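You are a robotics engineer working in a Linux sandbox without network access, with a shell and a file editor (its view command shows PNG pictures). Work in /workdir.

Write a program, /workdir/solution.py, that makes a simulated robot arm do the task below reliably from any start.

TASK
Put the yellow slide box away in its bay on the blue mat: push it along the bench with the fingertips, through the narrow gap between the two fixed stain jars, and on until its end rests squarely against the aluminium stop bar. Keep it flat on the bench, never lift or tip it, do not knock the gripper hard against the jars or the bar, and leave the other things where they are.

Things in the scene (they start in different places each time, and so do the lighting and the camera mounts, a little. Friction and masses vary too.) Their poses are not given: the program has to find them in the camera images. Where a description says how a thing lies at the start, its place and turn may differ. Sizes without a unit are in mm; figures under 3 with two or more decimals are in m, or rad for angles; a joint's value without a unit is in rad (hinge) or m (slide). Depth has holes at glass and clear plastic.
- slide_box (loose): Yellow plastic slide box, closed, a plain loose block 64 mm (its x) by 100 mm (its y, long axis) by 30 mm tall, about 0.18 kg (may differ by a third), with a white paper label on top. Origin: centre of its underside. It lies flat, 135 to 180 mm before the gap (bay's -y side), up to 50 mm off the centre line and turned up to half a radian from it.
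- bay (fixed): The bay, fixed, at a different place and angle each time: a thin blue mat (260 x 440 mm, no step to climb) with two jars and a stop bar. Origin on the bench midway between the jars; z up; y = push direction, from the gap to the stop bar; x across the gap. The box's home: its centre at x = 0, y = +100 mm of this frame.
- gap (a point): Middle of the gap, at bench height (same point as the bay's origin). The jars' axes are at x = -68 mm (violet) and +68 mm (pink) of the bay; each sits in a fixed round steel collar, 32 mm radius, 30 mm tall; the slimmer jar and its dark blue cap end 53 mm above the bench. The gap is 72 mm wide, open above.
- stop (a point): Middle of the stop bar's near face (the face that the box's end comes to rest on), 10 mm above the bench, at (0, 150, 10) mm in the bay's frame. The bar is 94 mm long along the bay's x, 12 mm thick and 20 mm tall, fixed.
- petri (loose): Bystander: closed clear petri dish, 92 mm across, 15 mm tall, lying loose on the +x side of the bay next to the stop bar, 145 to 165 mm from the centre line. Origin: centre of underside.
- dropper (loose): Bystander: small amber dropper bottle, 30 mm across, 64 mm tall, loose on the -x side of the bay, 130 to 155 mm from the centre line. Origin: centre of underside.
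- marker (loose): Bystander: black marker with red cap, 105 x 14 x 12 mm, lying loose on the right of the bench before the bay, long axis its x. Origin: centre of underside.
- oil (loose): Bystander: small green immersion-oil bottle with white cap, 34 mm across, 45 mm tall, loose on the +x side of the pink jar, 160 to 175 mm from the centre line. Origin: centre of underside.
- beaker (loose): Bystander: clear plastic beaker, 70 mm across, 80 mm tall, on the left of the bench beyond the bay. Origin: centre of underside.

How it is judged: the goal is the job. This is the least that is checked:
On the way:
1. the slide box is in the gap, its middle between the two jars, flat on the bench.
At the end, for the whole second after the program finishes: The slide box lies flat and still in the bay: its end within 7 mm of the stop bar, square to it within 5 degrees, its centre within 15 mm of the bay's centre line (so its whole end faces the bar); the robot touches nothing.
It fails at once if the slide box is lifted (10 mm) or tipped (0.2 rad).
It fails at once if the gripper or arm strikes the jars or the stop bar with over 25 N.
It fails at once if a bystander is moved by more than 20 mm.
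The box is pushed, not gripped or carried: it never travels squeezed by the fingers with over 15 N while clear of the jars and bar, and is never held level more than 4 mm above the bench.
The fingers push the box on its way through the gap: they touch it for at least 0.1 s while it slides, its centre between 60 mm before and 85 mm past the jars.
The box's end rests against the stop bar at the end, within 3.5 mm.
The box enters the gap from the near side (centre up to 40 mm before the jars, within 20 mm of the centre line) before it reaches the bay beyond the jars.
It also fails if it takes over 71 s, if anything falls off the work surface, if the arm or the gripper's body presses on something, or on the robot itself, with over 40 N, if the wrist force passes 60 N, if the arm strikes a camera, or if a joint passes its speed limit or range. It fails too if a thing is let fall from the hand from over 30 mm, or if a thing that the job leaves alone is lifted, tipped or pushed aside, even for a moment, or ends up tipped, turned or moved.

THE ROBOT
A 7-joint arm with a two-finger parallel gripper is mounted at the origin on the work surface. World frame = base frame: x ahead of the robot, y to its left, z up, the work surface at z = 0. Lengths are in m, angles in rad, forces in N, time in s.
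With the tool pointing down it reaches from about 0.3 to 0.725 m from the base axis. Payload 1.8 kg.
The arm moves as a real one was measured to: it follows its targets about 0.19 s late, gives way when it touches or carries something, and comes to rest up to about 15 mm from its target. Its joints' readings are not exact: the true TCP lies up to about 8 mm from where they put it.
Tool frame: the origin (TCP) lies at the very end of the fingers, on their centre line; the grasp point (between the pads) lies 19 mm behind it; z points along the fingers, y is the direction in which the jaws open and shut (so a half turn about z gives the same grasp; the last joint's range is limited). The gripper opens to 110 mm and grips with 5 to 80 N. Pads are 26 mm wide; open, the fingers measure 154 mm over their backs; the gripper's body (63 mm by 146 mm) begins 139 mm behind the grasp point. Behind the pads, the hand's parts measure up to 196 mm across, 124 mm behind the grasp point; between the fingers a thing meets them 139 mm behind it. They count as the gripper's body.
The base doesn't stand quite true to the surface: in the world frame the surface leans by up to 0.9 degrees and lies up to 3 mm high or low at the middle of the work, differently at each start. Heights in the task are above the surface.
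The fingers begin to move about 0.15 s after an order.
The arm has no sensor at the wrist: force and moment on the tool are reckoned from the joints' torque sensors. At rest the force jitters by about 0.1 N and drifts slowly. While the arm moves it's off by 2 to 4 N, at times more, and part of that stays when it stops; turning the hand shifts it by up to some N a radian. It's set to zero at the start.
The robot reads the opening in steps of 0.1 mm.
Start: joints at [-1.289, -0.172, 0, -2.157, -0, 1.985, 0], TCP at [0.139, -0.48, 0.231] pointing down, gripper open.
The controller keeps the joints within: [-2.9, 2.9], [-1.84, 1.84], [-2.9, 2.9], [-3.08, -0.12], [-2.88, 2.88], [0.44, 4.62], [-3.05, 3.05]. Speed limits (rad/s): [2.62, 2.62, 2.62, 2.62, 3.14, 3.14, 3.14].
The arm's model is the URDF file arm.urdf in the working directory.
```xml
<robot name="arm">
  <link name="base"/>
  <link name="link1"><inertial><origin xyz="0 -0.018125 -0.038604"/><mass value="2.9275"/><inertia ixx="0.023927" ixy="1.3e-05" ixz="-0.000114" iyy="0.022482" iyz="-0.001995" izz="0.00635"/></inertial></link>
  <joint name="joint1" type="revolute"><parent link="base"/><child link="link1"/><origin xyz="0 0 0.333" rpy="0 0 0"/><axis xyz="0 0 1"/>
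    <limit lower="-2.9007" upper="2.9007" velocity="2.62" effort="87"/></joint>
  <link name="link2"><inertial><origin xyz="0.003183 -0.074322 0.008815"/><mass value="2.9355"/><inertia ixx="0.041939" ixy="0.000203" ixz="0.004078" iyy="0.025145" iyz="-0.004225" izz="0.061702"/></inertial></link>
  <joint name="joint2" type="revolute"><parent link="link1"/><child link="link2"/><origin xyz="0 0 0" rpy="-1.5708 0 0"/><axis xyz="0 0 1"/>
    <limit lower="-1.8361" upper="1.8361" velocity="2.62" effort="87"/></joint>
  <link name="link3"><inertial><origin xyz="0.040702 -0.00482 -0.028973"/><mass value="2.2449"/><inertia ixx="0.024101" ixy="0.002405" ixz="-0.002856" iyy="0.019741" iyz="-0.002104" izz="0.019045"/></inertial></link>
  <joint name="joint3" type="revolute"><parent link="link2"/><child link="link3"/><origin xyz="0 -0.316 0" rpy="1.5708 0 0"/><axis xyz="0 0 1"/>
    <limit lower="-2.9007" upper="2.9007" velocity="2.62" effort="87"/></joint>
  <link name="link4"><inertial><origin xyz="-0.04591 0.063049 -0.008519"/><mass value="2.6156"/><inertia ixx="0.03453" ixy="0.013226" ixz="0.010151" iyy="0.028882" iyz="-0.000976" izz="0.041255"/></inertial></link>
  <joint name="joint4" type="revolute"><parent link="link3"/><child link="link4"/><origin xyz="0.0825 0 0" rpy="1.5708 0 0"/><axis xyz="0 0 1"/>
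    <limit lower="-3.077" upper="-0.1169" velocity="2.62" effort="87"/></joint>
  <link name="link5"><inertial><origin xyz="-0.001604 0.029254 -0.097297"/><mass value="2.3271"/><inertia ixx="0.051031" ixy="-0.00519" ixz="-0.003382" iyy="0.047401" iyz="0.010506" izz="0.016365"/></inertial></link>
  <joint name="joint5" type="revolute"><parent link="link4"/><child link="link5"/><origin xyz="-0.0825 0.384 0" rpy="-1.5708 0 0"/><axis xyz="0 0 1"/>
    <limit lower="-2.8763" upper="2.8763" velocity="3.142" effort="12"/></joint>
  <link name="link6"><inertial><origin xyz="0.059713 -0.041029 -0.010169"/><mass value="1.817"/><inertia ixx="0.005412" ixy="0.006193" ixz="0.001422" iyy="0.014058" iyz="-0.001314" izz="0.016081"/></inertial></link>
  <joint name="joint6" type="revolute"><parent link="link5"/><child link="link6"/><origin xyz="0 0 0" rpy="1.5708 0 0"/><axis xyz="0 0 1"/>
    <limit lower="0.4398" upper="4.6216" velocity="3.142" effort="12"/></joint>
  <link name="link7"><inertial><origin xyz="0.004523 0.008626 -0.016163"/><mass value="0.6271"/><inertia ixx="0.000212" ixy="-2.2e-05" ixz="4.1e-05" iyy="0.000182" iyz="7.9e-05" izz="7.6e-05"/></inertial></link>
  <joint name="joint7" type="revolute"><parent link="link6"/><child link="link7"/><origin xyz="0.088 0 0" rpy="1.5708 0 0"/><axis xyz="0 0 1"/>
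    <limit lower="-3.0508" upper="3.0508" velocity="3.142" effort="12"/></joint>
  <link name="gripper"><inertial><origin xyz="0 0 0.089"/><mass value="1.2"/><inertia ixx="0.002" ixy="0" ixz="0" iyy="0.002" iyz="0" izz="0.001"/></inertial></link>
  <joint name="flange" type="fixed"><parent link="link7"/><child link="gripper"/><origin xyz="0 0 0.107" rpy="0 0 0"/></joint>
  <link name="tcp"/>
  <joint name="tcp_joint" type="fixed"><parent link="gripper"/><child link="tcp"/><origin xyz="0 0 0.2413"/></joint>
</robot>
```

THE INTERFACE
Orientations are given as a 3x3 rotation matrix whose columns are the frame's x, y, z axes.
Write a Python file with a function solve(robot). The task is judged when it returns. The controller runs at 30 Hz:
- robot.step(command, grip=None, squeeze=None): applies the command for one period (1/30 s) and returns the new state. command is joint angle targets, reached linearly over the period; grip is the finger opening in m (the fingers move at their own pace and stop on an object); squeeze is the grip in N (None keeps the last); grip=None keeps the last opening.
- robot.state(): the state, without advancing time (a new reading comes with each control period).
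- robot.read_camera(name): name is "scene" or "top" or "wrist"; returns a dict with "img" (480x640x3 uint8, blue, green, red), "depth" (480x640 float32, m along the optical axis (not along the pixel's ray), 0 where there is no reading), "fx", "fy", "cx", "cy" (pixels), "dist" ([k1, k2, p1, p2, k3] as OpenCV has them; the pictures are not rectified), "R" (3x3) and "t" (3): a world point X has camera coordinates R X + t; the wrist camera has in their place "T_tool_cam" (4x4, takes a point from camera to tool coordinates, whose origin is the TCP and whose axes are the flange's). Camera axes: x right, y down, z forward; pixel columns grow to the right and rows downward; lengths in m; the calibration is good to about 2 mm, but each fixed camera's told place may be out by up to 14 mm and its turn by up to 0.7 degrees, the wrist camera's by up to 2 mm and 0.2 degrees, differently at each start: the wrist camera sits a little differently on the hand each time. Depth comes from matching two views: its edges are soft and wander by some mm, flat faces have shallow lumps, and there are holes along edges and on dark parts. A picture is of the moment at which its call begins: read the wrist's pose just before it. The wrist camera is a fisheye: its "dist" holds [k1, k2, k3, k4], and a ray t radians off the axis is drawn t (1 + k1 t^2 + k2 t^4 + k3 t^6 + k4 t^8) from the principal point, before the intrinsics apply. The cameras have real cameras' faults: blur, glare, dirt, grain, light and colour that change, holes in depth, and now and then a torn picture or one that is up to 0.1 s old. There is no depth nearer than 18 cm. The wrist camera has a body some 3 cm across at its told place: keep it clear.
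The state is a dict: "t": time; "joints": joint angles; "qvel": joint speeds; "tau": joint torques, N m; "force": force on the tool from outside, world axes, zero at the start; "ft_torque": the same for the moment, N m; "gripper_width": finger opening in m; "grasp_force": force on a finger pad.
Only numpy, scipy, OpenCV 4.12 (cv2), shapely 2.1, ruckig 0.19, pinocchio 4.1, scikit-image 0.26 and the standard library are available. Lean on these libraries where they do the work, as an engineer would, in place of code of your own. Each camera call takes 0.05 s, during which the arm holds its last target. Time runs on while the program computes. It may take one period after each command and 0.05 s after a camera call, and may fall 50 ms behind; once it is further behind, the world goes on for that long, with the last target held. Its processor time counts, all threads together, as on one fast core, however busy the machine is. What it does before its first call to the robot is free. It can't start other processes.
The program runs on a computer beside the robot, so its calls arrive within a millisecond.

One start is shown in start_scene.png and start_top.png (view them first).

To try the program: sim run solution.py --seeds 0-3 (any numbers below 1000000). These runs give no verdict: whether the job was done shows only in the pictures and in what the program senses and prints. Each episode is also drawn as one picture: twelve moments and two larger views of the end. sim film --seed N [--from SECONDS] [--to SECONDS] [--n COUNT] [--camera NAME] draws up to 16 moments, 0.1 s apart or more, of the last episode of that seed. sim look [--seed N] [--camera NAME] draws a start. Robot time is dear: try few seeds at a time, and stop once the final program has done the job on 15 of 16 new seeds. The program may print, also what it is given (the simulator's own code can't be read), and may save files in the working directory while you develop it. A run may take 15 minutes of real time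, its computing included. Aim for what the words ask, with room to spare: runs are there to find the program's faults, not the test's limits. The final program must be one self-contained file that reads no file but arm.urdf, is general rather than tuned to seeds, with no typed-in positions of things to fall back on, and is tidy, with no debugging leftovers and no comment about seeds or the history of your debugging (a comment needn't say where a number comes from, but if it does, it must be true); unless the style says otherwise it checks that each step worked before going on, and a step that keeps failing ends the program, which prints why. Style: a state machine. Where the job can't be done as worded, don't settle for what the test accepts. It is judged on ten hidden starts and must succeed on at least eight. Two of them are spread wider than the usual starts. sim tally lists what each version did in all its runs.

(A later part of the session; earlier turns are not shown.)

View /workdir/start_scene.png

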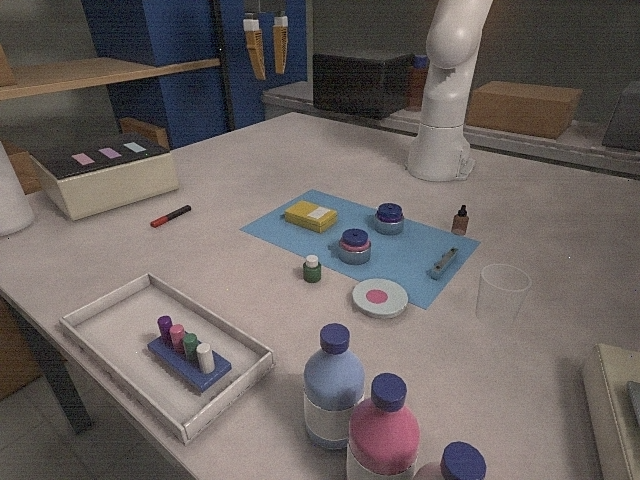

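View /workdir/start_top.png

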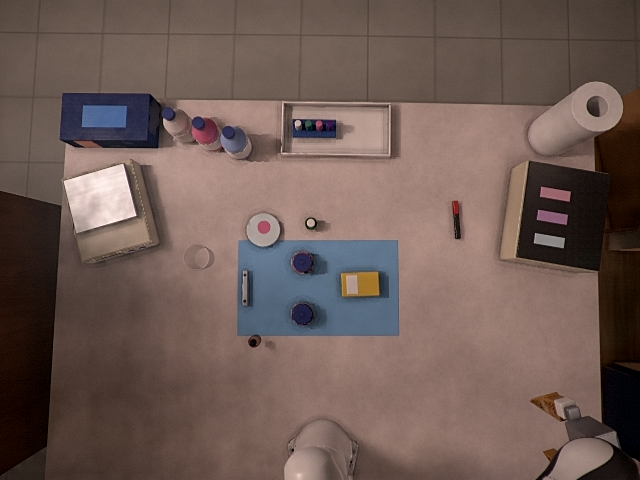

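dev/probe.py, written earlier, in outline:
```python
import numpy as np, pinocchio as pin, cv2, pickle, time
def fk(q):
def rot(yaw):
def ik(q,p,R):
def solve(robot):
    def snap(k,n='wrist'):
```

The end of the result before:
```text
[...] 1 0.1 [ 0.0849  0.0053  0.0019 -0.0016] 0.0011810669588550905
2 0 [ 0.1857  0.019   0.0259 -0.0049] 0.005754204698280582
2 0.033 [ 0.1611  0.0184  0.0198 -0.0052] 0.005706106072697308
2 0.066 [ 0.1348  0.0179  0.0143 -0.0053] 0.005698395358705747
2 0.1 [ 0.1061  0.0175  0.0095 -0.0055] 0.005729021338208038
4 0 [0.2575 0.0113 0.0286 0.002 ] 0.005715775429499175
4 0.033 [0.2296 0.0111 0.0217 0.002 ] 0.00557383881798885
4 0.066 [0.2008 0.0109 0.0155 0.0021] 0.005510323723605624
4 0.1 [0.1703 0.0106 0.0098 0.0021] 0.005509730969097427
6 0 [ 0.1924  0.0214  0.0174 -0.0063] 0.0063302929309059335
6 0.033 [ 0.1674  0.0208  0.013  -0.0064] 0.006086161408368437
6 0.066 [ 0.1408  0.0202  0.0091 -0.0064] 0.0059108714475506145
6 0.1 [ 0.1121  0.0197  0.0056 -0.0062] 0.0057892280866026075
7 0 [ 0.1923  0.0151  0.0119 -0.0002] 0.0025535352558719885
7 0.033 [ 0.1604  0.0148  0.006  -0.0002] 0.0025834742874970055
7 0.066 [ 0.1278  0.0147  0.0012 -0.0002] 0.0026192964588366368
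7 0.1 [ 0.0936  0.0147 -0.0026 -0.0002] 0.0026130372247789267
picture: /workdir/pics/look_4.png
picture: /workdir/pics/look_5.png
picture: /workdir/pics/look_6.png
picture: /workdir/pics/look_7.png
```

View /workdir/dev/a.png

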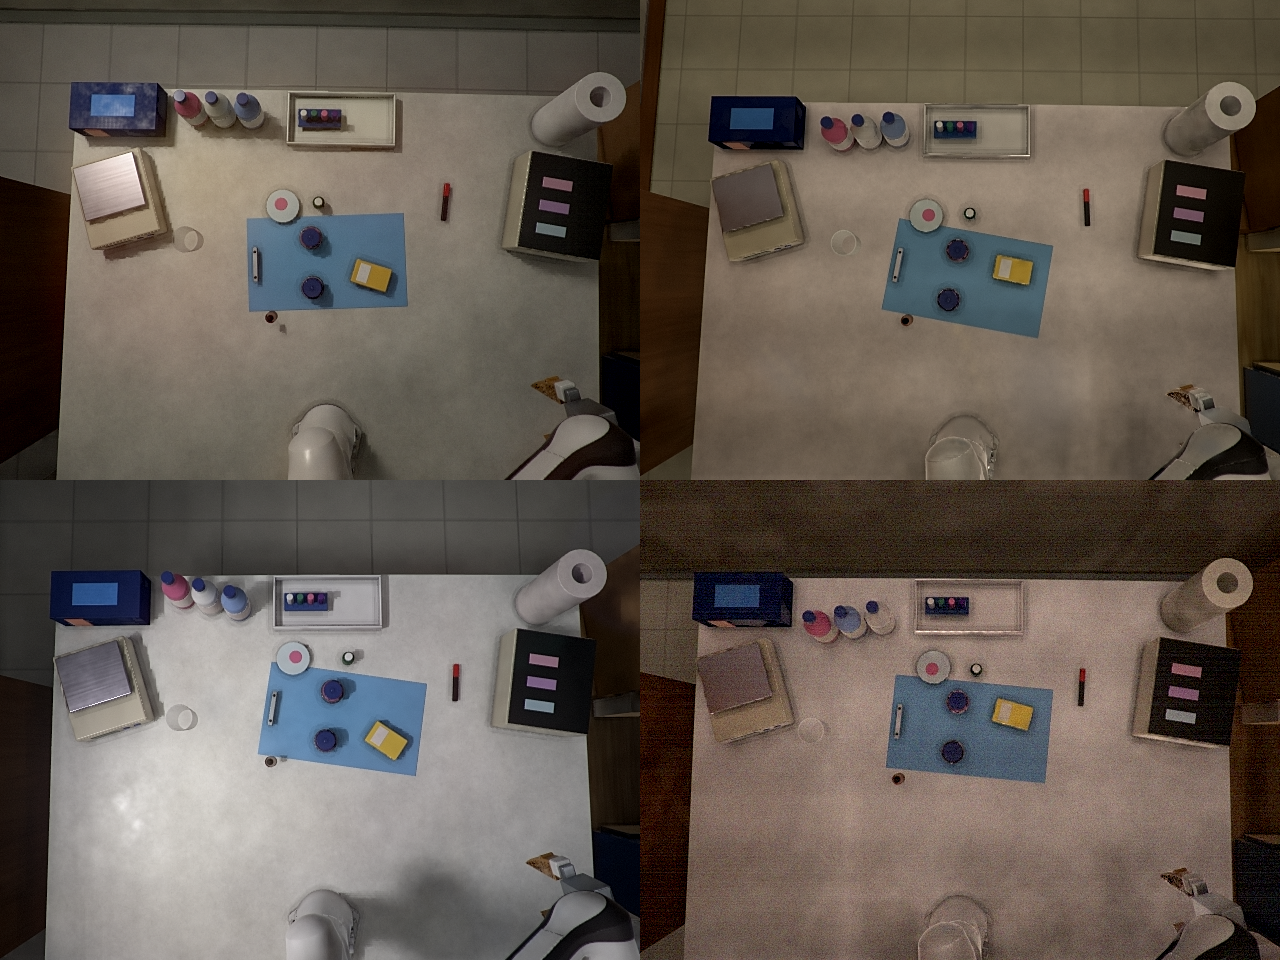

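```bash
cd /workdir; cat > solution.py <<'E'
"""Push the slide box through the gap between the jars and up to the stop bar.

States:  LOCATE -> SURVEY -> (SQUARE_UP -> SURVEY)* -> LINE_UP -> PUSH -> SEAT -> VERIFY

The box is only ever pushed, with the side edges of the two parted fingertips.
Two contacts on one face make it follow the hand along any gentle enough curve.

Planar poses are arrays (x, y, angle). The y axis of the bay, of the box and of
the hand is "forward"; the hand's forward side is the one that has the camera.
"""
from collections import Counter, deque
from itertools import combinations

import cv2
import numpy as np
import pinocchio as pin
from scipy.optimize import least_squares
from scipy.spatial import cKDTree
from shapely import MultiPoint, get_coordinates, line_interpolate_point

cv2.setNumThreads(1)

# The things (m, rad).
BOX_HALF = np.array([0.032, 0.050])
BOX_HEIGHT = 0.030
BOX_HOME_Y = 0.100
MAT_SIZE = np.array([0.260, 0.440])
JAR_X = 0.068
COLLAR_RADIUS = 0.032
CAP_RADIUS = 0.026
START_DISTANCE = 0.16          # typical distance from the box to the gap

# The robot.
DT = 1 / 30
LAG = 0.19
JOINT_FRICTION = np.array([0.004, 0.013, 0.0, 0.010, 0.0, 0.017, 0.012])  # as target offsets
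PAD_HALF_WIDTH = 0.013
TIP_THICKNESS = 0.012          # of a finger, level with the box's top

# Pushing.
PUSH_HEIGHT = 0.012
TRAVEL_HEIGHT = 0.075
SURVEY_HEIGHT = 0.140
VERIFY_HEIGHT = 0.190
STAND_OFF = 0.014              # from fingers to box while the hand comes down
END_OPENING = 0.028
SIDE_FINGER = 0.038            # farthest a finger is put from the middle of a long face
SIDE_CURVATURE = 1 / 0.085
SIDE_CRAB = 0.3                # sideways over forward motion in a turning side push
FRICTION_RADII = np.array([0.032, 0.059])  # box borne by its whole underside / by its corners
STEER_LEVER = 0.012            # how far off centre the two fingers can safely put their push
STEER_LENGTH = 0.020
MOUTH_Y = -0.070               # the box's centre when its end reaches the collars
SEAT_Y = 0.085                 # the box's centre when the hand slows down for the bar
SEAT_FORCE = 4.5
FORCE_LIMIT = 14.0

TIME_LIMIT = 68.0
MAX_SIDE_PUSHES = 4
MAX_FAULTS = 3


class Fault(Exception):
    """A step did not work."""


# ---------------------------------------------------------------- planar poses

def rotation(angle):
    c, s = np.cos(angle), np.sin(angle)
    return np.array([[c, -s], [s, c]])


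def compose(a, b):
    return np.r_[a[:2] + rotation(a[2]) @ np.asarray(b[:2]), a[2] + b[2]]


def inverse(a):
    return np.r_[-rotation(-a[2]) @ a[:2], -a[2]]


def relative(frame, pose):
    return compose(inverse(frame), pose)


def to_frame(frame, points):
    return (points - frame[:2]) @ rotation(frame[2])


def nearest_turn(angle, near, period):
    return near + (angle - near + period / 2) % period - period / 2


def describe(pose):
    return f"x {pose[0] * 1e3:+.1f} mm, y {pose[1] * 1e3:+.1f} mm, {np.degrees(pose[2]):+.1f} deg"


# ------------------------------------------------------------------------- arm

class Arm:
    """Keeps the tool pointing down and makes it follow a planar pose and a height."""

    def __init__(self, robot):
        self.model = pin.buildModelFromUrdf("arm.urdf")
        self.data = self.model.createData()
        self.tcp = self.model.getFrameId("tcp")
        self.robot = robot
        self.state = robot.state()
        self.q = np.array(self.state["joints"], float)
        self.q[[2, 4]] = 0.0
        tool = self.tool_frame(self.q)
        self.pose, self.z = self.planar(tool), tool[2, 3]
        self.opening = None
        self.history = deque([(self.state["t"], self.q)], maxlen=12)
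        self.forces = deque([self.state["force"]], maxlen=4)
        self.direction = np.zeros(7)
        self.trim = np.zeros(7)

    def tool_frame(self, q):
        pin.framesForwardKinematics(self.model, self.data, np.asarray(q, float))
        return self.data.oMf[self.tcp].homogeneous.copy()

    @staticmethod
    def planar(tool):
        return np.array([tool[0, 3], tool[1, 3], np.arctan2(-tool[0, 0], tool[1, 0])])

    def measured(self):
        return self.tool_frame(self.robot.state()["joints"])

    def force(self):
        return np.mean(self.forces, axis=0)

    def joints_for(self, pose, z):
        """Inverse kinematics with joints 3 and 5 held at zero."""
        c, s = np.cos(pose[2]), np.sin(pose[2])
        goal = np.array([[-s, c, 0], [c, s, 0], [0, 0, -1]])
        free, q = [0, 1, 3, 5, 6], self.q.copy()
        for _ in range(10):
            tool = self.tool_frame(q)
            error = np.r_[np.r_[pose[:2], z] - tool[:3, 3], pin.log3(goal @ tool[:3, :3].T)]
            if np.abs(error).max() < 5e-5:
                if np.all(q > self.model.lowerPositionLimit + 0.08) and \
                        np.all(q < self.model.upperPositionLimit - 0.08):
                    return q
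                break
            jacobian = pin.computeFrameJacobian(self.model, self.data, q, self.tcp,
                                                pin.LOCAL_WORLD_ALIGNED)
            q[free] += np.linalg.lstsq(jacobian[:, free], error, rcond=None)[0]
        raise Fault("the pose is out of the arm's reach")

    def step(self, pose, z):
        """One period: friction feed-forward, and PI on the target of LAG seconds ago."""
        q = self.joints_for(pose, z)
        now = self.robot.state()
        times, targets = zip(*self.history)
        due = np.array([np.interp(now["t"] - LAG, times, joint) for joint in np.transpose(targets)])
        error = np.clip(due - now["joints"], -0.02, 0.02)
        self.direction = np.clip(self.direction + (q - self.q) / 0.001, -1, 1)
        self.trim = np.clip(self.trim + 3.5 * DT * error, -0.04, 0.04)
        command = q + JOINT_FRICTION * self.direction + 0.6 * error + self.trim
        self.state = self.robot.step(command, grip=self.opening)
        self.q, self.pose, self.z = q, np.array(pose, float), z
        self.history.append((self.state["t"], q))
        self.forces.append(self.state["force"])

    def hold(self, seconds):
        for _ in range(round(seconds / DT)):
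            self.step(self.pose, self.z)

    def check_force(self, baseline):
        force = np.linalg.norm(self.force() - baseline)
        if force > FORCE_LIMIT:
            raise Fault(f"the hand met {force:.0f} N of resistance")

    def move(self, pose, z, speed=0.25, guarded=False):
        """Minimum-jerk straight line at the given mean speed."""
        start, baseline = np.r_[self.pose, self.z], self.force()
        change = np.r_[pose, z] - start
        duration = max(0.5, np.linalg.norm(change[[0, 1, 3]]) / speed + 0.2, abs(change[2]) / 0.9)
        for u in np.linspace(0, 1, round(duration / DT) + 1)[1:]:
            point = start + change * u ** 3 * (10 - 15 * u + 6 * u * u)
            self.step(point[:3], point[3])
            if guarded:
                self.check_force(baseline)

    def settle(self, tolerance=0.002):
        """Wait until the arm has caught up with its target."""
        self.hold(0.3)
        for _ in range(36):
            miss = np.linalg.norm(self.measured()[:3, 3] - np.r_[self.pose[:2], self.z])
            if miss < tolerance:
                return
            self.hold(DT)
        if miss > 0.006:
            raise Fault(f"the arm stopped {miss * 1e3:.0f} mm from its target")


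# ---------------------------------------------------------------------- vision

def pixel_rays(shot):
    """x/z and y/z of the ray through every pixel."""
    rows, cols = shot["depth"].shape
    matrix = np.array([[shot["fx"], 0, shot["cx"]], [0, shot["fy"], shot["cy"]], [0, 0, 1]])
    pixels = np.dstack(np.meshgrid(np.arange(cols), np.arange(rows))).astype(np.float32)
    undistort = cv2.fisheye.undistortPoints if "T_tool_cam" in shot else cv2.undistortPoints
    rays = undistort(pixels.reshape(-1, 1, 2), matrix, np.array(shot["dist"], float))
    return rays[:, 0, 0].reshape(rows, cols).copy(), rays[:, 0, 1].reshape(rows, cols).copy()


def blobs(mask, min_pixels):
    """Pixel indices of the mask's connected parts, largest first."""
    mask = cv2.morphologyEx(mask.astype(np.uint8), cv2.MORPH_CLOSE, np.ones((3, 3), np.uint8))
    mask = cv2.morphologyEx(mask, cv2.MORPH_OPEN, np.ones((3, 3), np.uint8))
    _, labels, stats, _ = cv2.connectedComponentsWithStats(mask)
    for label in 1 + np.argsort(-stats[1:, cv2.CC_STAT_AREA]):
        left, top, width, height, area = stats[label]
        if area >= min_pixels:
            rows, cols = np.nonzero(labels[top:top + height, left:left + width] == label)
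            yield rows + top, cols + left


def fit_rectangle(points):
    """Pose (y along the long side) and size of the smallest rectangle round the points."""
    centre, size, angle = cv2.minAreaRect(points.astype(np.float32))
    return np.r_[centre, np.radians(angle + (90 if size[0] > size[1] else 0))], np.sort(size)


def fit_outline(distance, guess):
    """Robust fit of a shape to edge points; also gives the share of points that agree."""
    fit = least_squares(distance, guess, loss="cauchy", f_scale=0.001, x_scale="jac", max_nfev=20)
    return fit.x, np.mean(np.abs(fit.fun) < 0.002)


class View:
    """One picture, as world points with heights above the bench that it shows."""

    def __init__(self, shot, rays, camera):
        self.camera, self.rays = camera, rays
        self.depth = shot["depth"]
        self.valid = self.depth > 0
        row = camera.astype(np.float32)
        self.x, self.y, self.z = (
            (r[0] * rays[0] + r[1] * rays[1] + r[2]) * self.depth + r[3] for r in row[:3])
        self.bench = self.fit_bench()
        a, b, c = self.bench.astype(np.float32)
        self.height = np.where(self.valid, self.z - (a * self.x + b * self.y + c), np.float32(-1))
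        blue, green, red = cv2.split(cv2.blur(shot["img"], (5, 5)).astype(np.float32))
        total = blue + green + red + 15
        self.yellowness = (np.minimum(red, green) - blue) / total
        self.blueness = (blue - red) / total

    def fit_bench(self):
        """(a, b, c) of the plane z = a x + b y + c."""
        x, y, z = (v[::8, ::8][self.valid[::8, ::8]].astype(float) for v in (self.x, self.y, self.z))
        near = (np.abs(z) < 0.035) & (np.hypot(x - self.camera[0, 3], y - self.camera[1, 3]) < 0.4)
        if near.sum() < 300:
            raise Fault("the picture does not show the bench")
        terms, z = np.c_[x, y, np.ones_like(x)][near], z[near]
        plane = np.array([0, 0, np.median(z)])
        for band in (0.010, 0.005, 0.003):
            keep = np.abs(terms @ plane - z) < band
            plane = np.linalg.lstsq(terms[keep], z[keep], rcond=None)[0]
        return plane

    def points(self, where):
        return np.c_[self.x[where], self.y[where]][self.valid[where]].astype(float)

    def outline(self, blob, low):
        """Evenly spaced points on a blob's hull, but for those at the picture's border."""
        rows, cols = (v[self.height[blob] > low] for v in blob)
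        points = self.points((rows, cols))
        corners = cv2.convexHull(points.astype(np.float32))[:, 0]
        hull = MultiPoint(corners).convex_hull.exterior
        edge = get_coordinates(line_interpolate_point(hull, np.arange(120) / 120, normalized=True))
        last_row, last_col = np.array(self.depth.shape) - 3
        cut = (rows < 3) | (cols < 3) | (rows >= last_row) | (cols >= last_col)
        if cut.any():
            edge = edge[cKDTree(points[cut]).query(edge)[0] > 0.004]
        return edge

    def rough_layout(self):
        """The bay's pose, roughly, from the mat's long axis and the box that lies on it."""
        for blob in blobs((self.blueness > 0.04) & (np.abs(self.height) < 0.008), 3000):
            mat, size = fit_rectangle(self.points(blob))
            if np.abs(size - MAT_SIZE).max() < 0.06:
                break
        else:
            raise Fault("the blue mat is not to be seen")
        for blob in blobs((self.yellowness > 0.12) & (np.abs(self.height - BOX_HEIGHT) < 0.02), 150):
            box = to_frame(mat, self.points(blob)).mean(axis=0)
            if np.all(np.abs(box) < MAT_SIZE / 2):
                bay = compose(mat, [0, box[1] - np.sign(box[1]) * START_DISTANCE, np.pi * (box[1] > 0)])
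                bay[2] = nearest_turn(bay[2], 0, 2 * np.pi)
                return bay
        raise Fault("the yellow box is not to be seen on the mat")

    def box(self, near_angle, guess=None):
        """The box's pose, from the outline of its top."""
        low = BOX_HEIGHT - 0.006
        mask = (self.height > low) & (self.height < BOX_HEIGHT + 0.006)
        if guess is not None:
            mask &= np.hypot(self.x - np.float32(guess[0]), self.y - np.float32(guess[1])) < 0.09
        for blob in blobs(mask & (self.blueness < 0.05), 3000):
            if np.percentile(self.yellowness[blob], 70) < 0.05:
                continue
            edge = self.outline(blob, low)
            start, size = fit_rectangle(edge)
            if np.abs(size - 2 * BOX_HALF).max() > 0.015:
                continue
            fit, share = fit_outline(
                lambda p: (np.abs(to_frame(p, edge)) - BOX_HALF).max(axis=1) - p[3], np.r_[start, 0])
            if share > 0.7 and abs(fit[3]) < 0.003:
                return np.r_[fit[:2], nearest_turn(fit[2], near_angle, np.pi)]
        raise Fault("the box is not to be seen lying flat")

    def bay(self, guess):
        """The bay's pose, from the outlines of the two jars' caps."""
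        low, caps = 0.044, []
        for blob in blobs((self.height > low) & (self.height < 0.058), 800):
            edge = self.outline(blob, low)
            if len(edge) < 60:
                continue
            fit, share = fit_outline(lambda p: np.linalg.norm(edge - p[:2], axis=1) - p[2],
                                     np.r_[edge.mean(axis=0), CAP_RADIUS])
            if share > 0.6 and abs(fit[2] - CAP_RADIUS) < 0.004:
                caps.append(fit[:2])
        for a, b in combinations(caps, 2):
            across = b - a
            pose = np.r_[(a + b) / 2, nearest_turn(np.arctan2(across[1], across[0]), guess[2], np.pi)]
            if abs(np.linalg.norm(across) - 2 * JAR_X) < 0.006 and abs(pose[2] - guess[2]) < 0.2:
                return pose
        raise Fault("the two jars are not to be seen")

    def obstacles(self, box):
        """Points of whatever stands on the bench, but for the box."""
        raised = ((self.height > 0.007) & (self.height < 0.09)).astype(np.uint8)
        points = self.points(np.nonzero(cv2.erode(raised, np.ones((3, 3), np.uint8))))[::3]
        return points[(np.abs(to_frame(box, points)) - BOX_HALF).max(axis=1) > 0.012]


# -------------------------------------------------- pushing (in the bay's frame)

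def steer(box):
    """Motion per unit of travel, in the box's frame, that brings it on to the centre line."""
    crab = box[2] - box[0] / STEER_LENGTH
    curvature = -box[2] / STEER_LENGTH
    lever = np.abs(FRICTION_RADII ** 2 * curvature - BOX_HALF[1] * crab).max()
    scale = max(1, lever / STEER_LEVER, abs(crab) / 0.3)
    return np.array([crab / scale, 1, curvature / scale])


def can_enter(box):
    """Whether steering from behind will have the box in line before it reaches the collars."""
    if abs(box[0]) > 0.025 or abs(box[2]) > 0.25:
        return False
    while box[1] < MOUTH_Y - 0.015:
        box = compose(box, steer(box) * 0.004)
    return abs(box[0]) < 0.002 and abs(box[2]) < 0.025


def side_path(box, side, length):
    """The box's poses, 1 mm apart, when pushed towards side * x and turned parallel to the bay."""
    path = [box]
    for _ in range(round(length / 0.001)):
        turn = np.clip(-box[2] / (SIDE_CURVATURE * 0.001), -1, 1)
        box = compose(box, np.array([side, -side * SIDE_CRAB * turn, SIDE_CURVATURE * turn]) * 0.001)
        path.append(box)
    return np.array(path)


def side_route(box, side):
    """The side push that ends on the centre line, or as far beyond it as the turn needs."""
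    path = side_path(box, side, 0.12)
    on_line = int(np.argmin(np.abs(path[:, 0])))
    for end in range(max(on_line, 4), on_line + 12, 2):
        if can_enter(path[min(end, len(path) - 1)]):
            return path[:end + 1]
    turned = round(abs(box[2]) / SIDE_CURVATURE / 0.001) + 6
    return path[:max(on_line, (on_line + turned) // 2, 4) + 1]


def plan_side_push(box, obstacles):
    """Hand poses, 1 mm apart, and the opening for a side push that keeps clear of everything."""
    tree = cKDTree(obstacles)
    finger = np.array([[across, along] for across in (0, TIP_THICKNESS)
                       for along in np.linspace(-PAD_HALF_WIDTH, PAD_HALF_WIDTH, 4)])
    inwards = -1 if box[0] > 0 else 1
    for side in (inwards, -inwards):
        route = side_route(box, side)
        for front in (SIDE_FINGER, 0.028, 0.018, 0.010):
            opening = front + SIDE_FINGER
            contact = np.array([-side * (BOX_HALF[0] + PAD_HALF_WIDTH), (front - SIDE_FINGER) / 2, -np.pi / 2])
            run_up = [compose(box, contact - [side * d, 0, 0]) for d in np.arange(STAND_OFF, 0, -0.001)]
            hand = np.array(run_up + [compose(pose, contact) for pose in route])
            tips = np.vstack([(finger + [opening / 2, 0]) * [sign, 1] for sign in (1, -1)])
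            swept = np.vstack([tips @ rotation(pose[2]).T + pose[:2] for pose in hand[::4]])
            if tree.query(swept)[0].min() > 0.012:
                return hand, opening
    raise Fault("there is no room for the fingers beside the box")


# --------------------------------------------------------------- state machine

class Job:
    """Each state is a method that does one step, checks it and returns the next state."""

    def __init__(self, robot):
        self.robot = robot
        self.arm = Arm(robot)
        self.rays = {}
        self.bench = np.zeros(3)
        self.bay = None           # in the world
        self.box = None           # in the bay
        self.held = None          # the box in the hand's frame, while it is pushed from behind
        self.obstacles = None     # in the bay
        self.side_pushes = 0

    def run(self):
        state, faults = self.locate, Counter()
        while state is not None:
            name = state.__name__.upper()
            try:
                state = state()
            except Fault as fault:
                self.say(f"{name}: {fault}")
                faults[name] += 1
                self.withdraw()
                if faults[name] >= MAX_FAULTS:
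                    return self.say(f"giving up: {name} keeps failing")
                state = self.locate if self.bay is None else self.survey
            if state is not None and self.arm.state["t"] > TIME_LIMIT:
                self.withdraw()
                return self.say("giving up: out of time")

    # Helpers.

    def say(self, text):
        print(f"[{self.arm.state['t']:5.1f} s] {text}")

    def above(self, pose, height):
        return self.bench @ [pose[0], pose[1], 1] + height

    def go(self, pose, height, **options):
        """Move the hand to a pose in the bay's frame."""
        pose = compose(self.bay, pose)
        self.arm.move(pose, self.above(pose, height), **options)

    def withdraw(self):
        """If the fingers are low, draw them back from the box and raise them."""
        arm = self.arm
        if arm.z < self.above(arm.pose, TRAVEL_HEIGHT) - 0.01:
            if self.held is not None:
                arm.move(compose(arm.pose, [0, -0.016, 0]), arm.z)
            arm.move(arm.pose, self.above(arm.pose, TRAVEL_HEIGHT), speed=0.12)
        self.held = None

    def look(self, name="wrist"):
        """Take a picture; also gives the hand's pose at that moment."""
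        tool = self.arm.measured()
        shot = self.robot.read_camera(name)
        if name not in self.rays:
            self.rays[name] = pixel_rays(shot)
        if name == "wrist":
            camera = tool @ shot["T_tool_cam"]
        else:
            camera = np.linalg.inv(np.vstack([np.c_[shot["R"], shot["t"]], [0, 0, 0, 1]]))
        hand = Arm.planar(tool)
        hand[2] = nearest_turn(hand[2], self.arm.pose[2], 2 * np.pi)
        return View(shot, self.rays[name], camera), hand

    def measure(self, extract):
        """The mean of what two pictures give, once two of them agree."""
        results, reason = [], "the pictures disagree"
        for _ in range(6):
            try:
                view, hand = self.look()
                result = np.array(extract(view, hand))
            except Fault as fault:
                reason = str(fault)
            else:
                for other in results:
                    if np.all(np.abs(result - other) < [0.002, 0.002, 0.02]):
                        self.bench = view.bench
                        return (result + other) / 2, view
                results.append(result)
            self.arm.hold(2 * DT)
        raise Fault(reason)

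    def measure_layout(self):
        """Find bay and box in the same pictures, so that the arm's errors cancel between them."""
        self.arm.settle(0.004)
        (self.bay, box), view = self.measure(lambda v, _: (v.bay(self.bay), v.box(self.bay[2])))
        self.box = relative(self.bay, box)
        ring = COLLAR_RADIUS * np.array([rotation(a)[0] for a in np.linspace(0, 2 * np.pi, 40)])
        self.obstacles = np.vstack([to_frame(self.bay, view.obstacles(box)),
                                    ring + [JAR_X, 0], ring - [JAR_X, 0]])

    def come_down(self, pose, opening):
        self.arm.opening = opening
        self.go(pose, TRAVEL_HEIGHT)
        self.arm.settle(0.003)
        if abs(self.arm.state["gripper_width"] - opening) > 0.004:
            self.arm.hold(0.6)
        self.go(pose, PUSH_HEIGHT, speed=0.07, guarded=True)
        self.arm.settle()

    def predicted_box(self):
        """The box in the bay, once the arm has reached its present target."""
        return relative(self.bay, compose(self.arm.pose, self.held))

    def advance(self, motion):
        """Move the hand for one period so as to give the box this motion in its own frame."""
        pose = compose(compose(compose(self.arm.pose, self.held), motion), inverse(self.held))
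        self.arm.step(pose, self.arm.z + np.clip(self.above(pose, PUSH_HEIGHT) - self.arm.z, -1e-4, 1e-4))

    # States.

    def locate(self):
        """Find the bay roughly with the top camera."""
        self.arm.hold(0.1)
        self.bay = self.look("top")[0].rough_layout()
        return self.survey

    def survey(self):
        """Look at box and jars from close by and choose the next push."""
        self.arm.opening = 2 * SIDE_FINGER
        across, along = (0.0, -START_DISTANCE) if self.box is None else self.box[:2]
        self.go([across / 3 - 0.065, along / 2, -np.pi / 2], SURVEY_HEIGHT)
        self.measure_layout()
        self.say(f"box at {describe(self.box)}")
        if can_enter(self.box) or self.box[1] > MOUTH_Y:
            return self.line_up
        if self.side_pushes < MAX_SIDE_PUSHES:
            return self.square_up
        if abs(self.box[0]) < 0.008 and abs(self.box[2]) < 0.08:
            return self.line_up
        raise Fault("the side pushes have not brought the box into line")

    def square_up(self):
        """Push on a long face to centre and turn the box; the next survey checks the result."""
        path, opening = plan_side_push(self.box, self.obstacles)
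        self.side_pushes += 1
        self.come_down(path[0], opening)
        baseline = self.arm.force()
        for u in np.linspace(0, 1, round((0.4 + len(path) * 0.001 / 0.035) / DT)):
            index = (len(path) - 1) * u * u * (3 - 2 * u)
            pose = compose(self.bay, [np.interp(index, np.arange(len(path)), v) for v in path.T])
            self.arm.step(pose, self.above(pose, PUSH_HEIGHT))
            self.arm.check_force(baseline)
        self.arm.settle(0.0015)
        away = np.sign(to_frame(path[0], path[1, :2])[1]) * -0.008
        self.go(compose(path[-1], [0, away, 0]), PUSH_HEIGHT + 0.004)
        self.withdraw()
        return self.survey

    def line_up(self):
        """Bring the fingertips down behind the box and up to its end."""
        reach = BOX_HALF[1] + PAD_HALF_WIDTH
        self.come_down(compose(self.box, [0, -reach - STAND_OFF, 0]), END_OPENING)
        expected = compose(self.bay, self.box)
        (box, self.held), _ = self.measure(
            lambda view, hand: (box := view.box(expected[2], expected), relative(hand, box)))
        if np.any(np.abs(box - expected) > [0.015, 0.015, 0.06]):
            raise Fault("the box is not where it was")
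        # The box has not moved since the survey, so it tells where the bay is from this posture.
        self.bay = compose(box, inverse(self.box))
        self.go(compose(self.box, [0, -reach - 0.003, 0]), PUSH_HEIGHT, guarded=True)
        self.held = np.array([0, reach, 0])
        return self.push

    def push(self):
        """Steer the box through the gap, watching it with the wrist camera."""
        arm, baseline, missed = self.arm, self.arm.force(), 0
        while self.predicted_box()[1] < SEAT_Y:
            for _ in range(6):
                box = self.predicted_box()
                motion = steer(box)
                if motion[2] * self.held[2] < 0 and abs(self.held[2]) > 0.04:
                    motion[2] = 0     # the box is not keeping up with the hand's turn
                self.advance(motion * DT * (0.028 if box[1] < MOUTH_Y + 0.03 else 0.040))
                arm.check_force(baseline)
                if box[1] > SEAT_Y:
                    break
            try:
                view, hand = self.look()
                expected = compose(hand, self.held)
                seen = relative(hand, view.box(expected[2], expected))
            except Fault:
                missed += 1
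                if missed > 5:
                    raise
                continue
            missed, self.bench = 0, view.bench
            self.held += 0.5 * (seen - self.held)
            self.check_course()
        return self.seat

    def check_course(self):
        box, hand = self.predicted_box(), relative(self.bay, self.arm.pose)
        if abs(self.held[0]) > 0.012 or abs(self.held[2]) > 0.2:
            raise Fault("the box has slipped off the fingertips")
        if MOUTH_Y < box[1] < 0 and (abs(box[0]) > 0.010 or abs(box[2]) > 0.15):
            raise Fault("the box is out of line at the gap")
        if abs(hand[1]) < 0.05 and abs(hand[0]) > 0.007:
            raise Fault("the fingers are too near a jar")

    def seat(self):
        """Creep on until the bar is felt."""
        arm, forward = self.arm, rotation(self.bay[2])[:, 1]
        baseline = arm.force()
        while (resistance := (baseline - arm.force())[:2] @ forward) < SEAT_FORCE:
            arm.check_force(baseline)
            if self.predicted_box()[1] > BOX_HOME_Y + 0.014:
                break
            self.advance(np.array([0, 0.012 * DT, 0]))
        self.say(f"stopped pushing at {resistance:.1f} N")
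        self.withdraw()
        return self.verify

    def verify(self):
        """With the hand well clear, see that the box is home."""
        self.go([0, -0.02, 0], VERIFY_HEIGHT)
        self.measure_layout()
        if np.any(np.abs(self.box - [0, BOX_HOME_Y, 0]) > [0.010, 0.0025, 0.04]):
            raise Fault(f"the box is not home: {describe(self.box)}")
        self.say(f"done: box at {describe(self.box)}")
        return None


def solve(robot):
    Job(robot).run()
E
cat > dev/tail.py <<'E'

import pickle as _p
class _R:
    def __init__(s,r): s.r=r; s.log=[]; s.shots=[]; s.job=None
    def state(s): return s.r.state()
    def step(s,c,**k):
        st=s.r.step(c,**k); j=s.job
        s.log.append(dict(st,cmd=c,pose=j.arm.pose,z=j.arm.z,bay=j.bay,bench=j.bench,held=None if j.held is None else j.held.copy())); return st
    def read_camera(s,n):
        st=s.r.state(); c=s.r.read_camera(n); s.shots.append((st,c,s.job.bay,s.job.held is not None)); return c
def solve(robot):
    r=_R(robot); r.job=Job(r)
    try: r.job.run()
    finally:
        name='dev/log_%d.pkl'%int(abs(r.shots[0][1]['t'][0])*1e6); print(name)
        _p.dump((r.log,r.shots),open(name,'wb'))
E
cat > dev/t1.py <<'E'
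import pickle,sys,time,numpy as np
sys.path[:0]=['.','dev']
from solution import *
from probe import fk
np.set_printoptions(precision=4,suppress=True,linewidth=160)
o=pickle.load(open('dev/probe_4891.pkl','rb'))
c=o['top']; t=time.time(); r=pixel_rays(c); print(time.time()-t)
bay=View(c,r,np.linalg.inv(np.vstack([np.c_[c['R'],c['t']],[0,0,0,1]]))).rough_layout(); print(bay)
r=pixel_rays(o['h0'])
for k in range(7):
    c=o['h%d'%k]; t=time.time(); v=View(c,r,fk(c['q'])@c['T_tool_cam']); t1=time.time()
    for f in (lambda:v.box(bay[2]),lambda:v.bay(bay)):
        t2=time.time()
        try: print(k,f(),t1-t,time.time()-t2)
        except Fault as e: print(k,e)
ring = COLLAR_RADIUS * np.array([rotation(a)[0] for a in np.linspace(0, 2 * np.pi, 40)]); ob=np.vstack([ring+[.068,0],ring-[.068,0]])
for b in [(0.05,-.135,.5),(.05,-.135,-.5),(0,-.135,.5),(.01,-.135,0),(0,-.135,.1),(.02,-.18,.3),(.065,-.12,.65),(.065,-.12,-.65),(0.001,-.12,.65),(-0.001,-.12,.65)]:
    b=np.array(b); s=describe(b); t=time.time()
    for i in range(4):
        if can_enter(b): break
        h,w=plan_side_push(b,ob); b=compose(h[-1],relative(h[14],b)); s+=' | %d,%d: '%(len(h)-15,w*1e3)+describe(b)
    print(s,round(time.time()-t,2))
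E
python dev/t1.py
```

```text
0.10769343376159668
[ 0.5314  0.0552 -0.2867]
0 [ 0.4885 -0.1084 -0.7131] 0.05012702941894531 0.045145273208618164
0 [ 0.5178  0.0369 -0.2668] 0.05012702941894531 0.02223491668701172
1 [ 0.4862 -0.1065 -0.7143] 0.019862890243530273 0.015753746032714844
1 the two jars are not to be seen
2 [ 0.4866 -0.1039 -0.7067] 0.009439229965209961 0.020154714584350586
2 the two jars are not to be seen
3 [ 0.4863 -0.106  -0.7071] 0.012778759002685547 0.014962196350097656
3 the two jars are not to be seen
4 the box is not to be seen lying flat
4 [ 0.5204  0.04   -0.2623] 0.024870872497558594 0.024065017700195312
5 [ 0.4863 -0.1021 -0.7128] 0.009092092514038086 0.015814542770385742
5 [ 0.5153  0.0425 -0.2667] 0.009092092514038086 0.0231020450592041
6 [ 0.4898 -0.0995 -0.7095] 0.00890493392944336 0.014894247055053711
6 the two jars are not to be seen
x +50.0 mm, y -135.0 mm, +28.6 deg | 55,76: x +0.0 mm, y -157.9 mm, +0.0 deg 0.01
x +50.0 mm, y -135.0 mm, -28.6 deg | 55,76: x +0.0 mm, y -112.1 mm, +0.0 deg 0.01
x +0.0 mm, y -135.0 mm, +28.6 deg | 24,76: x +19.8 mm, y -119.8 mm, +12.5 deg | 21,76: x -0.4 mm, y -127.4 mm, +0.0 deg 0.02
x +10.0 mm, y -135.0 mm, +0.0 deg 0.0
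x +0.0 mm, y -135.0 mm, +5.7 deg 0.0
x +20.0 mm, y -180.0 mm, +17.2 deg | 22,76: x -0.4 mm, y -190.3 mm, +2.4 deg 0.01
x +65.0 mm, y -120.0 mm, +37.2 deg | 74,66: x +0.2 mm, y -153.0 mm, +0.0 deg 0.02
x +65.0 mm, y -120.0 mm, -37.2 deg | 74,66: x +0.2 mm, y -87.0 mm, +0.0 deg 0.02
x +1.0 mm, y -120.0 mm, +37.2 deg | 31,76: x -22.2 mm, y -142.3 mm, +16.3 deg | 24,76: x +0.4 mm, y -131.6 mm, +0.2 deg 0.02
x -1.0 mm, y -120.0 mm, +37.2 deg | 31,76: x +22.2 mm, y -97.7 mm, +16.3 deg | 24,55: x -0.4 mm, y -108.4 mm, +0.2 deg 0.02
```

```bash
cd /workdir; cat solution.py dev/tail.py > dev/run.py; sim run dev/run.py --seeds 2-3
```

```text
seed 2: stopped at 29.30 s: the program stopped with an error, or used up its computing time (29.3 s)
  peaks (forces smoothed over 0.04 s; joint_speed as a share of its limit): {'wrist_N': 2.65, 'joint_speed': 0.66}
  printed:
    Traceback (most recent call last):
      File "/workdir/dev/run.py", line 647, in solve
        _p.dump((r.log,r.shots),open(name,'wb'))
        ~~~~~~~^^^^^^^^^^^^^^^^^^^^^^^^^^^^^^^^^
    OSError: [Errno 27] File too large
    [  3.0 s] box at x +9.6 mm, y -147.4 mm, -25.6 deg
    [ 11.2 s] box at x -10.4 mm, y -138.3 mm, -10.9 deg
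    [ 22.3 s] PUSH: the box is not to be seen lying flat
    [ 26.3 s] SURVEY: the box is not to be seen lying flat
    [ 27.8 s] SURVEY: the box is not to be seen lying flat
    [ 29.3 s] SURVEY: the box is not to be seen lying flat
    [ 29.3 s] giving up: SURVEY keeps failing
    dev/log_15975.pkl
seed 3: stopped at 30.40 s: the program stopped with an error, or used up its computing time (30.4 s)
  peaks (forces smoothed over 0.04 s; joint_speed as a share of its limit): {'wrist_N': 2.86, 'joint_speed': 0.63}
  printed:
    Traceback (most recent call last):
      File "/workdir/dev/run.py", line 647, in solve
        _p.dump((r.log,r.shots),open(name,'wb'))
        ~~~~~~~^^^^^^^^^^^^^^^^^^^^^^^^^^^^^^^^^
    OSError: [Errno 27] File too large
    [  2.8 s] box at x -40.8 mm, y -160.1 mm, -19.8 deg
    [ 11.5 s] box at x -0.1 mm, y -169.5 mm, -0.2 deg
    [ 23.4 s] PUSH: the box is not to be seen lying flat
    [ 27.4 s] SURVEY: the box is not to be seen lying flat
    [ 28.9 s] SURVEY: the box is not to be seen lying flat
    [ 30.4 s] SURVEY: the box is not to be seen lying flat
    [ 30.4 s] giving up: SURVEY keeps failing
    dev/log_3143.pkl
seed 2 drawn, picture: /workdir/pics/film_3_2.png
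seed 3 drawn, picture: /workdir/pics/film_3_3.png
2 run
```

View /workdir/pics/film_3_3.png

```bash
cd /workdir; ls -la dev; sim film --seed 3 --from 17 --to 27 --n 12 --camera wrist
```

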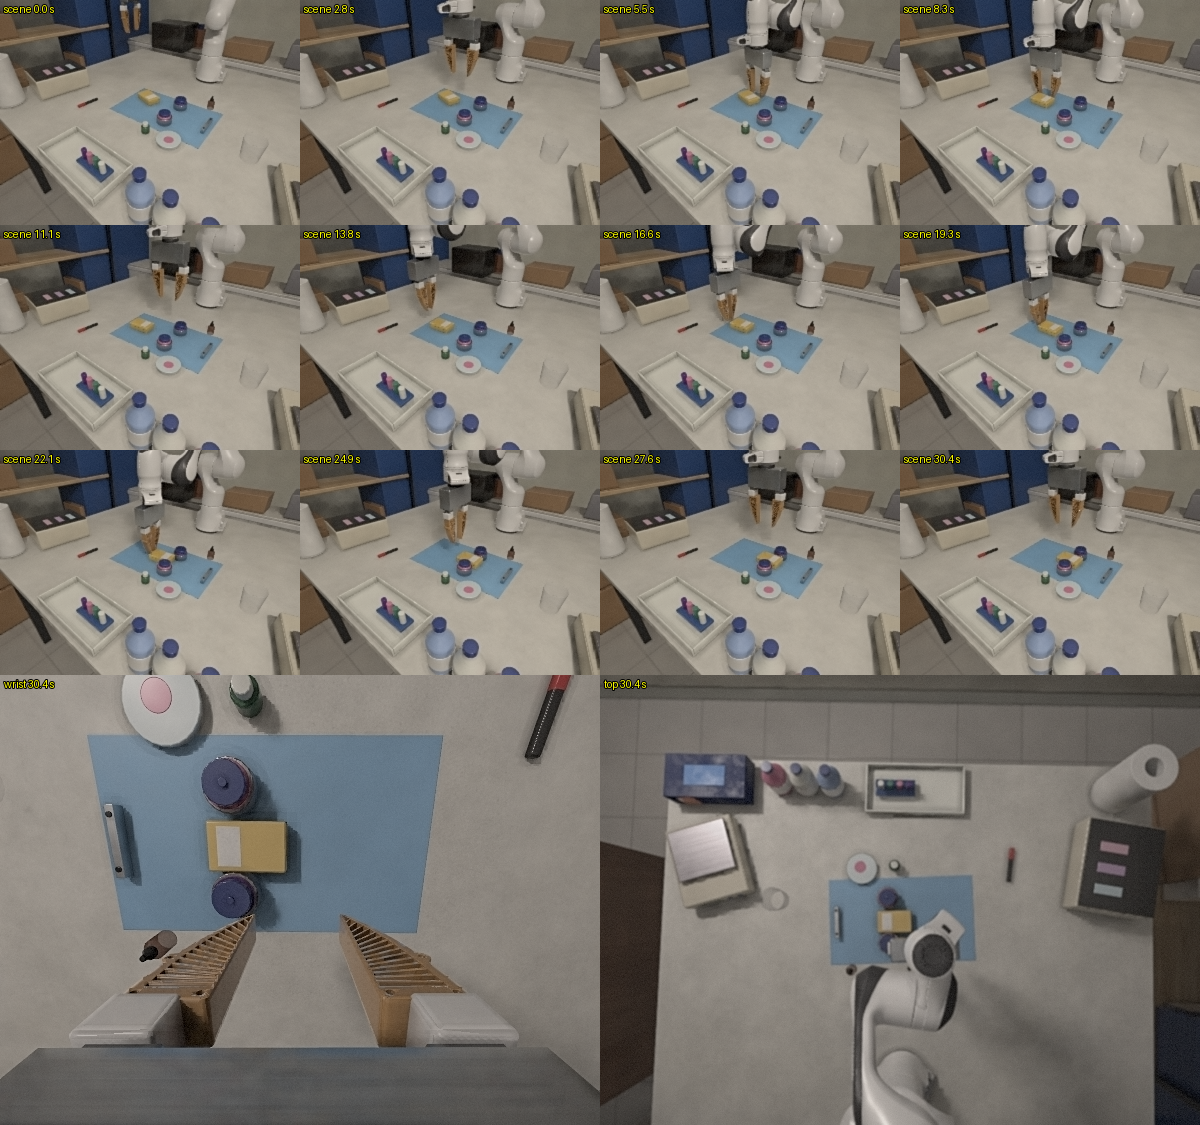

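```text
total 169976
drwxr-xr-x 2 agent agent     4096 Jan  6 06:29 .
drwxr-xr-x 4 agent agent     4096 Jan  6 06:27 ..
-rw-r--r-- 1 agent agent  2076245 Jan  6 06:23 a.png
-rw-r--r-- 1 agent agent   900943 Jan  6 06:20 b.png
-rw-r--r-- 1 agent agent 67108864 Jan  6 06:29 log_15975.pkl
-rw-r--r-- 1 agent agent 67108864 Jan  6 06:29 log_3143.pkl
-rw-r--r-- 1 agent agent     2439 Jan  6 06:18 probe.py
-rw-r--r-- 1 agent agent 36795340 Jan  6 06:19 probe_4891.pkl
-rw-r--r-- 1 agent agent    28249 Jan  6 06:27 run.py
-rw-r--r-- 1 agent agent     1222 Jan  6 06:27 t1.py
-rw-r--r-- 1 agent agent      683 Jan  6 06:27 tail.py
-rw-r--r-- 1 agent agent      461 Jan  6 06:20 v.py
-rw-r--r-- 1 agent agent     2364 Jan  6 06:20 v2.py
-rw-r--r-- 1 agent agent      531 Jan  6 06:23 v3.py
picture: /workdir/pics/part_0_3.png
```

```bash
cd /workdir; rm dev/log_*; python - <<'E'
s=open('solution.py').read()
a=s.index('    def outline(self'); b=s.index('    def rough_layout')
s=s[:a]+'''    def outline(self, blob, low):
        """Points on a blob's rim, but for those at the picture's border."""
        mask = np.zeros(self.depth.shape, np.uint8)
        mask[blob] = self.height[blob] > low
        contours, _ = cv2.findContours(mask, cv2.RETR_EXTERNAL, cv2.CHAIN_APPROX_NONE)
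        cols, rows = max(contours, key=len)[::2, 0].T
        inside = (rows > 1) & (cols > 1) & (rows < mask.shape[0] - 2) & (cols < mask.shape[1] - 2)
        return self.points((rows[inside], cols[inside]))

    def within(self, centre, radius):
        return (self.x - float(centre[0])) ** 2 + (self.y - float(centre[1])) ** 2 < radius ** 2

'''+s[b:]
s=s.replace('''    def box(self, near_angle, guess=None):
        """The box's pose, from the outline of its top."""''','''    def box(self, bay):
        """The box's pose, from the outline of its top. The collars are as tall: they are cut out."""''')
s=s.replace('''        if guess is not None:
            mask &= np.hypot(self.x - np.float32(guess[0]), self.y - np.float32(guess[1])) < 0.09
''','''        for x in (-JAR_X, JAR_X):
            mask &= ~self.within(compose(bay, [x, 0, 0]), COLLAR_RADIUS + 0.005)
''')
s=s.replace("nearest_turn(fit[2], near_angle, np.pi)","nearest_turn(fit[2], bay[2], np.pi)")
s=s.replace("lambda v, _: (v.bay(self.bay), v.box(self.bay[2]))","lambda view, _: (bay := view.bay(self.bay), view.box(bay))")
s=s.replace("view.box(expected[2], expected), relative","view.box(self.bay), relative")
s=s.replace('''                expected = compose(hand, self.held)
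                seen = relative(hand, view.box(expected[2], expected))''','''                seen = relative(hand, view.box(self.bay))''')
s=s.replace("from shapely import MultiPoint, get_coordinates, line_interpolate_point\n","")
s=s.replace("if len(edge) < 60:","if len(edge) < 40:")
open('solution.py','w').write(s)
t=open('dev/tail.py').read()
a=t.index("        name=")
t=t[:a]+'''        import os
        name='dev/log_%d'%int(abs(r.shots[0][1]['t'][0])*1e6); print(name); os.makedirs(name,exist_ok=True)
        _p.dump(r.log,open(name+'/log.pkl','wb'))
        for i,x in enumerate(r.shots):
            x[1]['depth']=(x[1]['depth']*1e4).astype('u2'); _p.dump(x,open(name+'/s%03d.pkl'%i,'wb'))
'''
open('dev/tail.py','w').write(t)
E
sed -i 's/v.box(bay\[2\])/v.box(bay)/' dev/t1.py; python dev/t1.py | head -16; cat solution.py dev/tail.py > dev/run.py; sim run dev/run.py --seeds 2-3; df -h . | tail -1
```

```text
0.07920479774475098
[ 0.5314  0.0552 -0.2867]
0 [ 0.4884 -0.1078 -0.7145] 0.016434669494628906 0.015076398849487305
0 [ 0.5176  0.0366 -0.2672] 0.016434669494628906 0.01933145523071289
1 [ 0.486  -0.1066 -0.7111] 0.021644115447998047 0.014940023422241211
1 the two jars are not to be seen
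2 [ 0.4865 -0.104  -0.7068] 0.009281396865844727 0.016611099243164062
2 the two jars are not to be seen
3 [ 0.4861 -0.1061 -0.7064] 0.011204719543457031 0.015740394592285156
3 the two jars are not to be seen
4 the box is not to be seen lying flat
4 [ 0.5201  0.0401 -0.2635] 0.00927424430847168 0.02057027816772461
5 [ 0.4868 -0.1019 -0.7104] 0.009714603424072266 0.014401674270629883
5 [ 0.5153  0.0423 -0.2673] 0.009714603424072266 0.01975226402282715
6 [ 0.4898 -0.1002 -0.7063] 0.009141683578491211 0.015612602233886719
6 the two jars are not to be seen
seed 2: ran (31.3 s)
  peaks (forces smoothed over 0.04 s; joint_speed as a share of its limit): {'wrist_N': 6.23, 'joint_speed': 0.65}
  printed:
    [  3.0 s] box at x +9.9 mm, y -146.6 mm, -25.6 deg
    [ 11.1 s] box at x -10.2 mm, y -137.6 mm, -11.0 deg
    [ 27.1 s] stopped pushing at 4.9 N
    [ 29.9 s] done: box at x -5.3 mm, y +100.5 mm, +0.4 deg
    dev/log_15975
seed 3: ran (41.3 s)
  peaks (forces smoothed over 0.04 s; joint_speed as a share of its limit): {'wrist_N': 7.95, 'joint_speed': 0.63}
  printed:
    [  2.8 s] box at x -40.4 mm, y -159.5 mm, -19.7 deg
    [ 11.5 s] box at x +0.2 mm, y -168.9 mm, -0.3 deg
    [ 25.6 s] PUSH: the box is not to be seen lying flat
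    [ 29.1 s] box at x -2.7 mm, y +51.5 mm, +1.4 deg
    [ 37.1 s] stopped pushing at 4.8 N
    [ 40.0 s] done: box at x -0.6 mm, y +100.2 mm, -0.2 deg
    dev/log_3143
seed 2 drawn, picture: /workdir/pics/film_5_2.png
seed 3 drawn, picture: /workdir/pics/film_5_3.png
2 run
/dev/vda        252G  2.2G   79G   3% /
```

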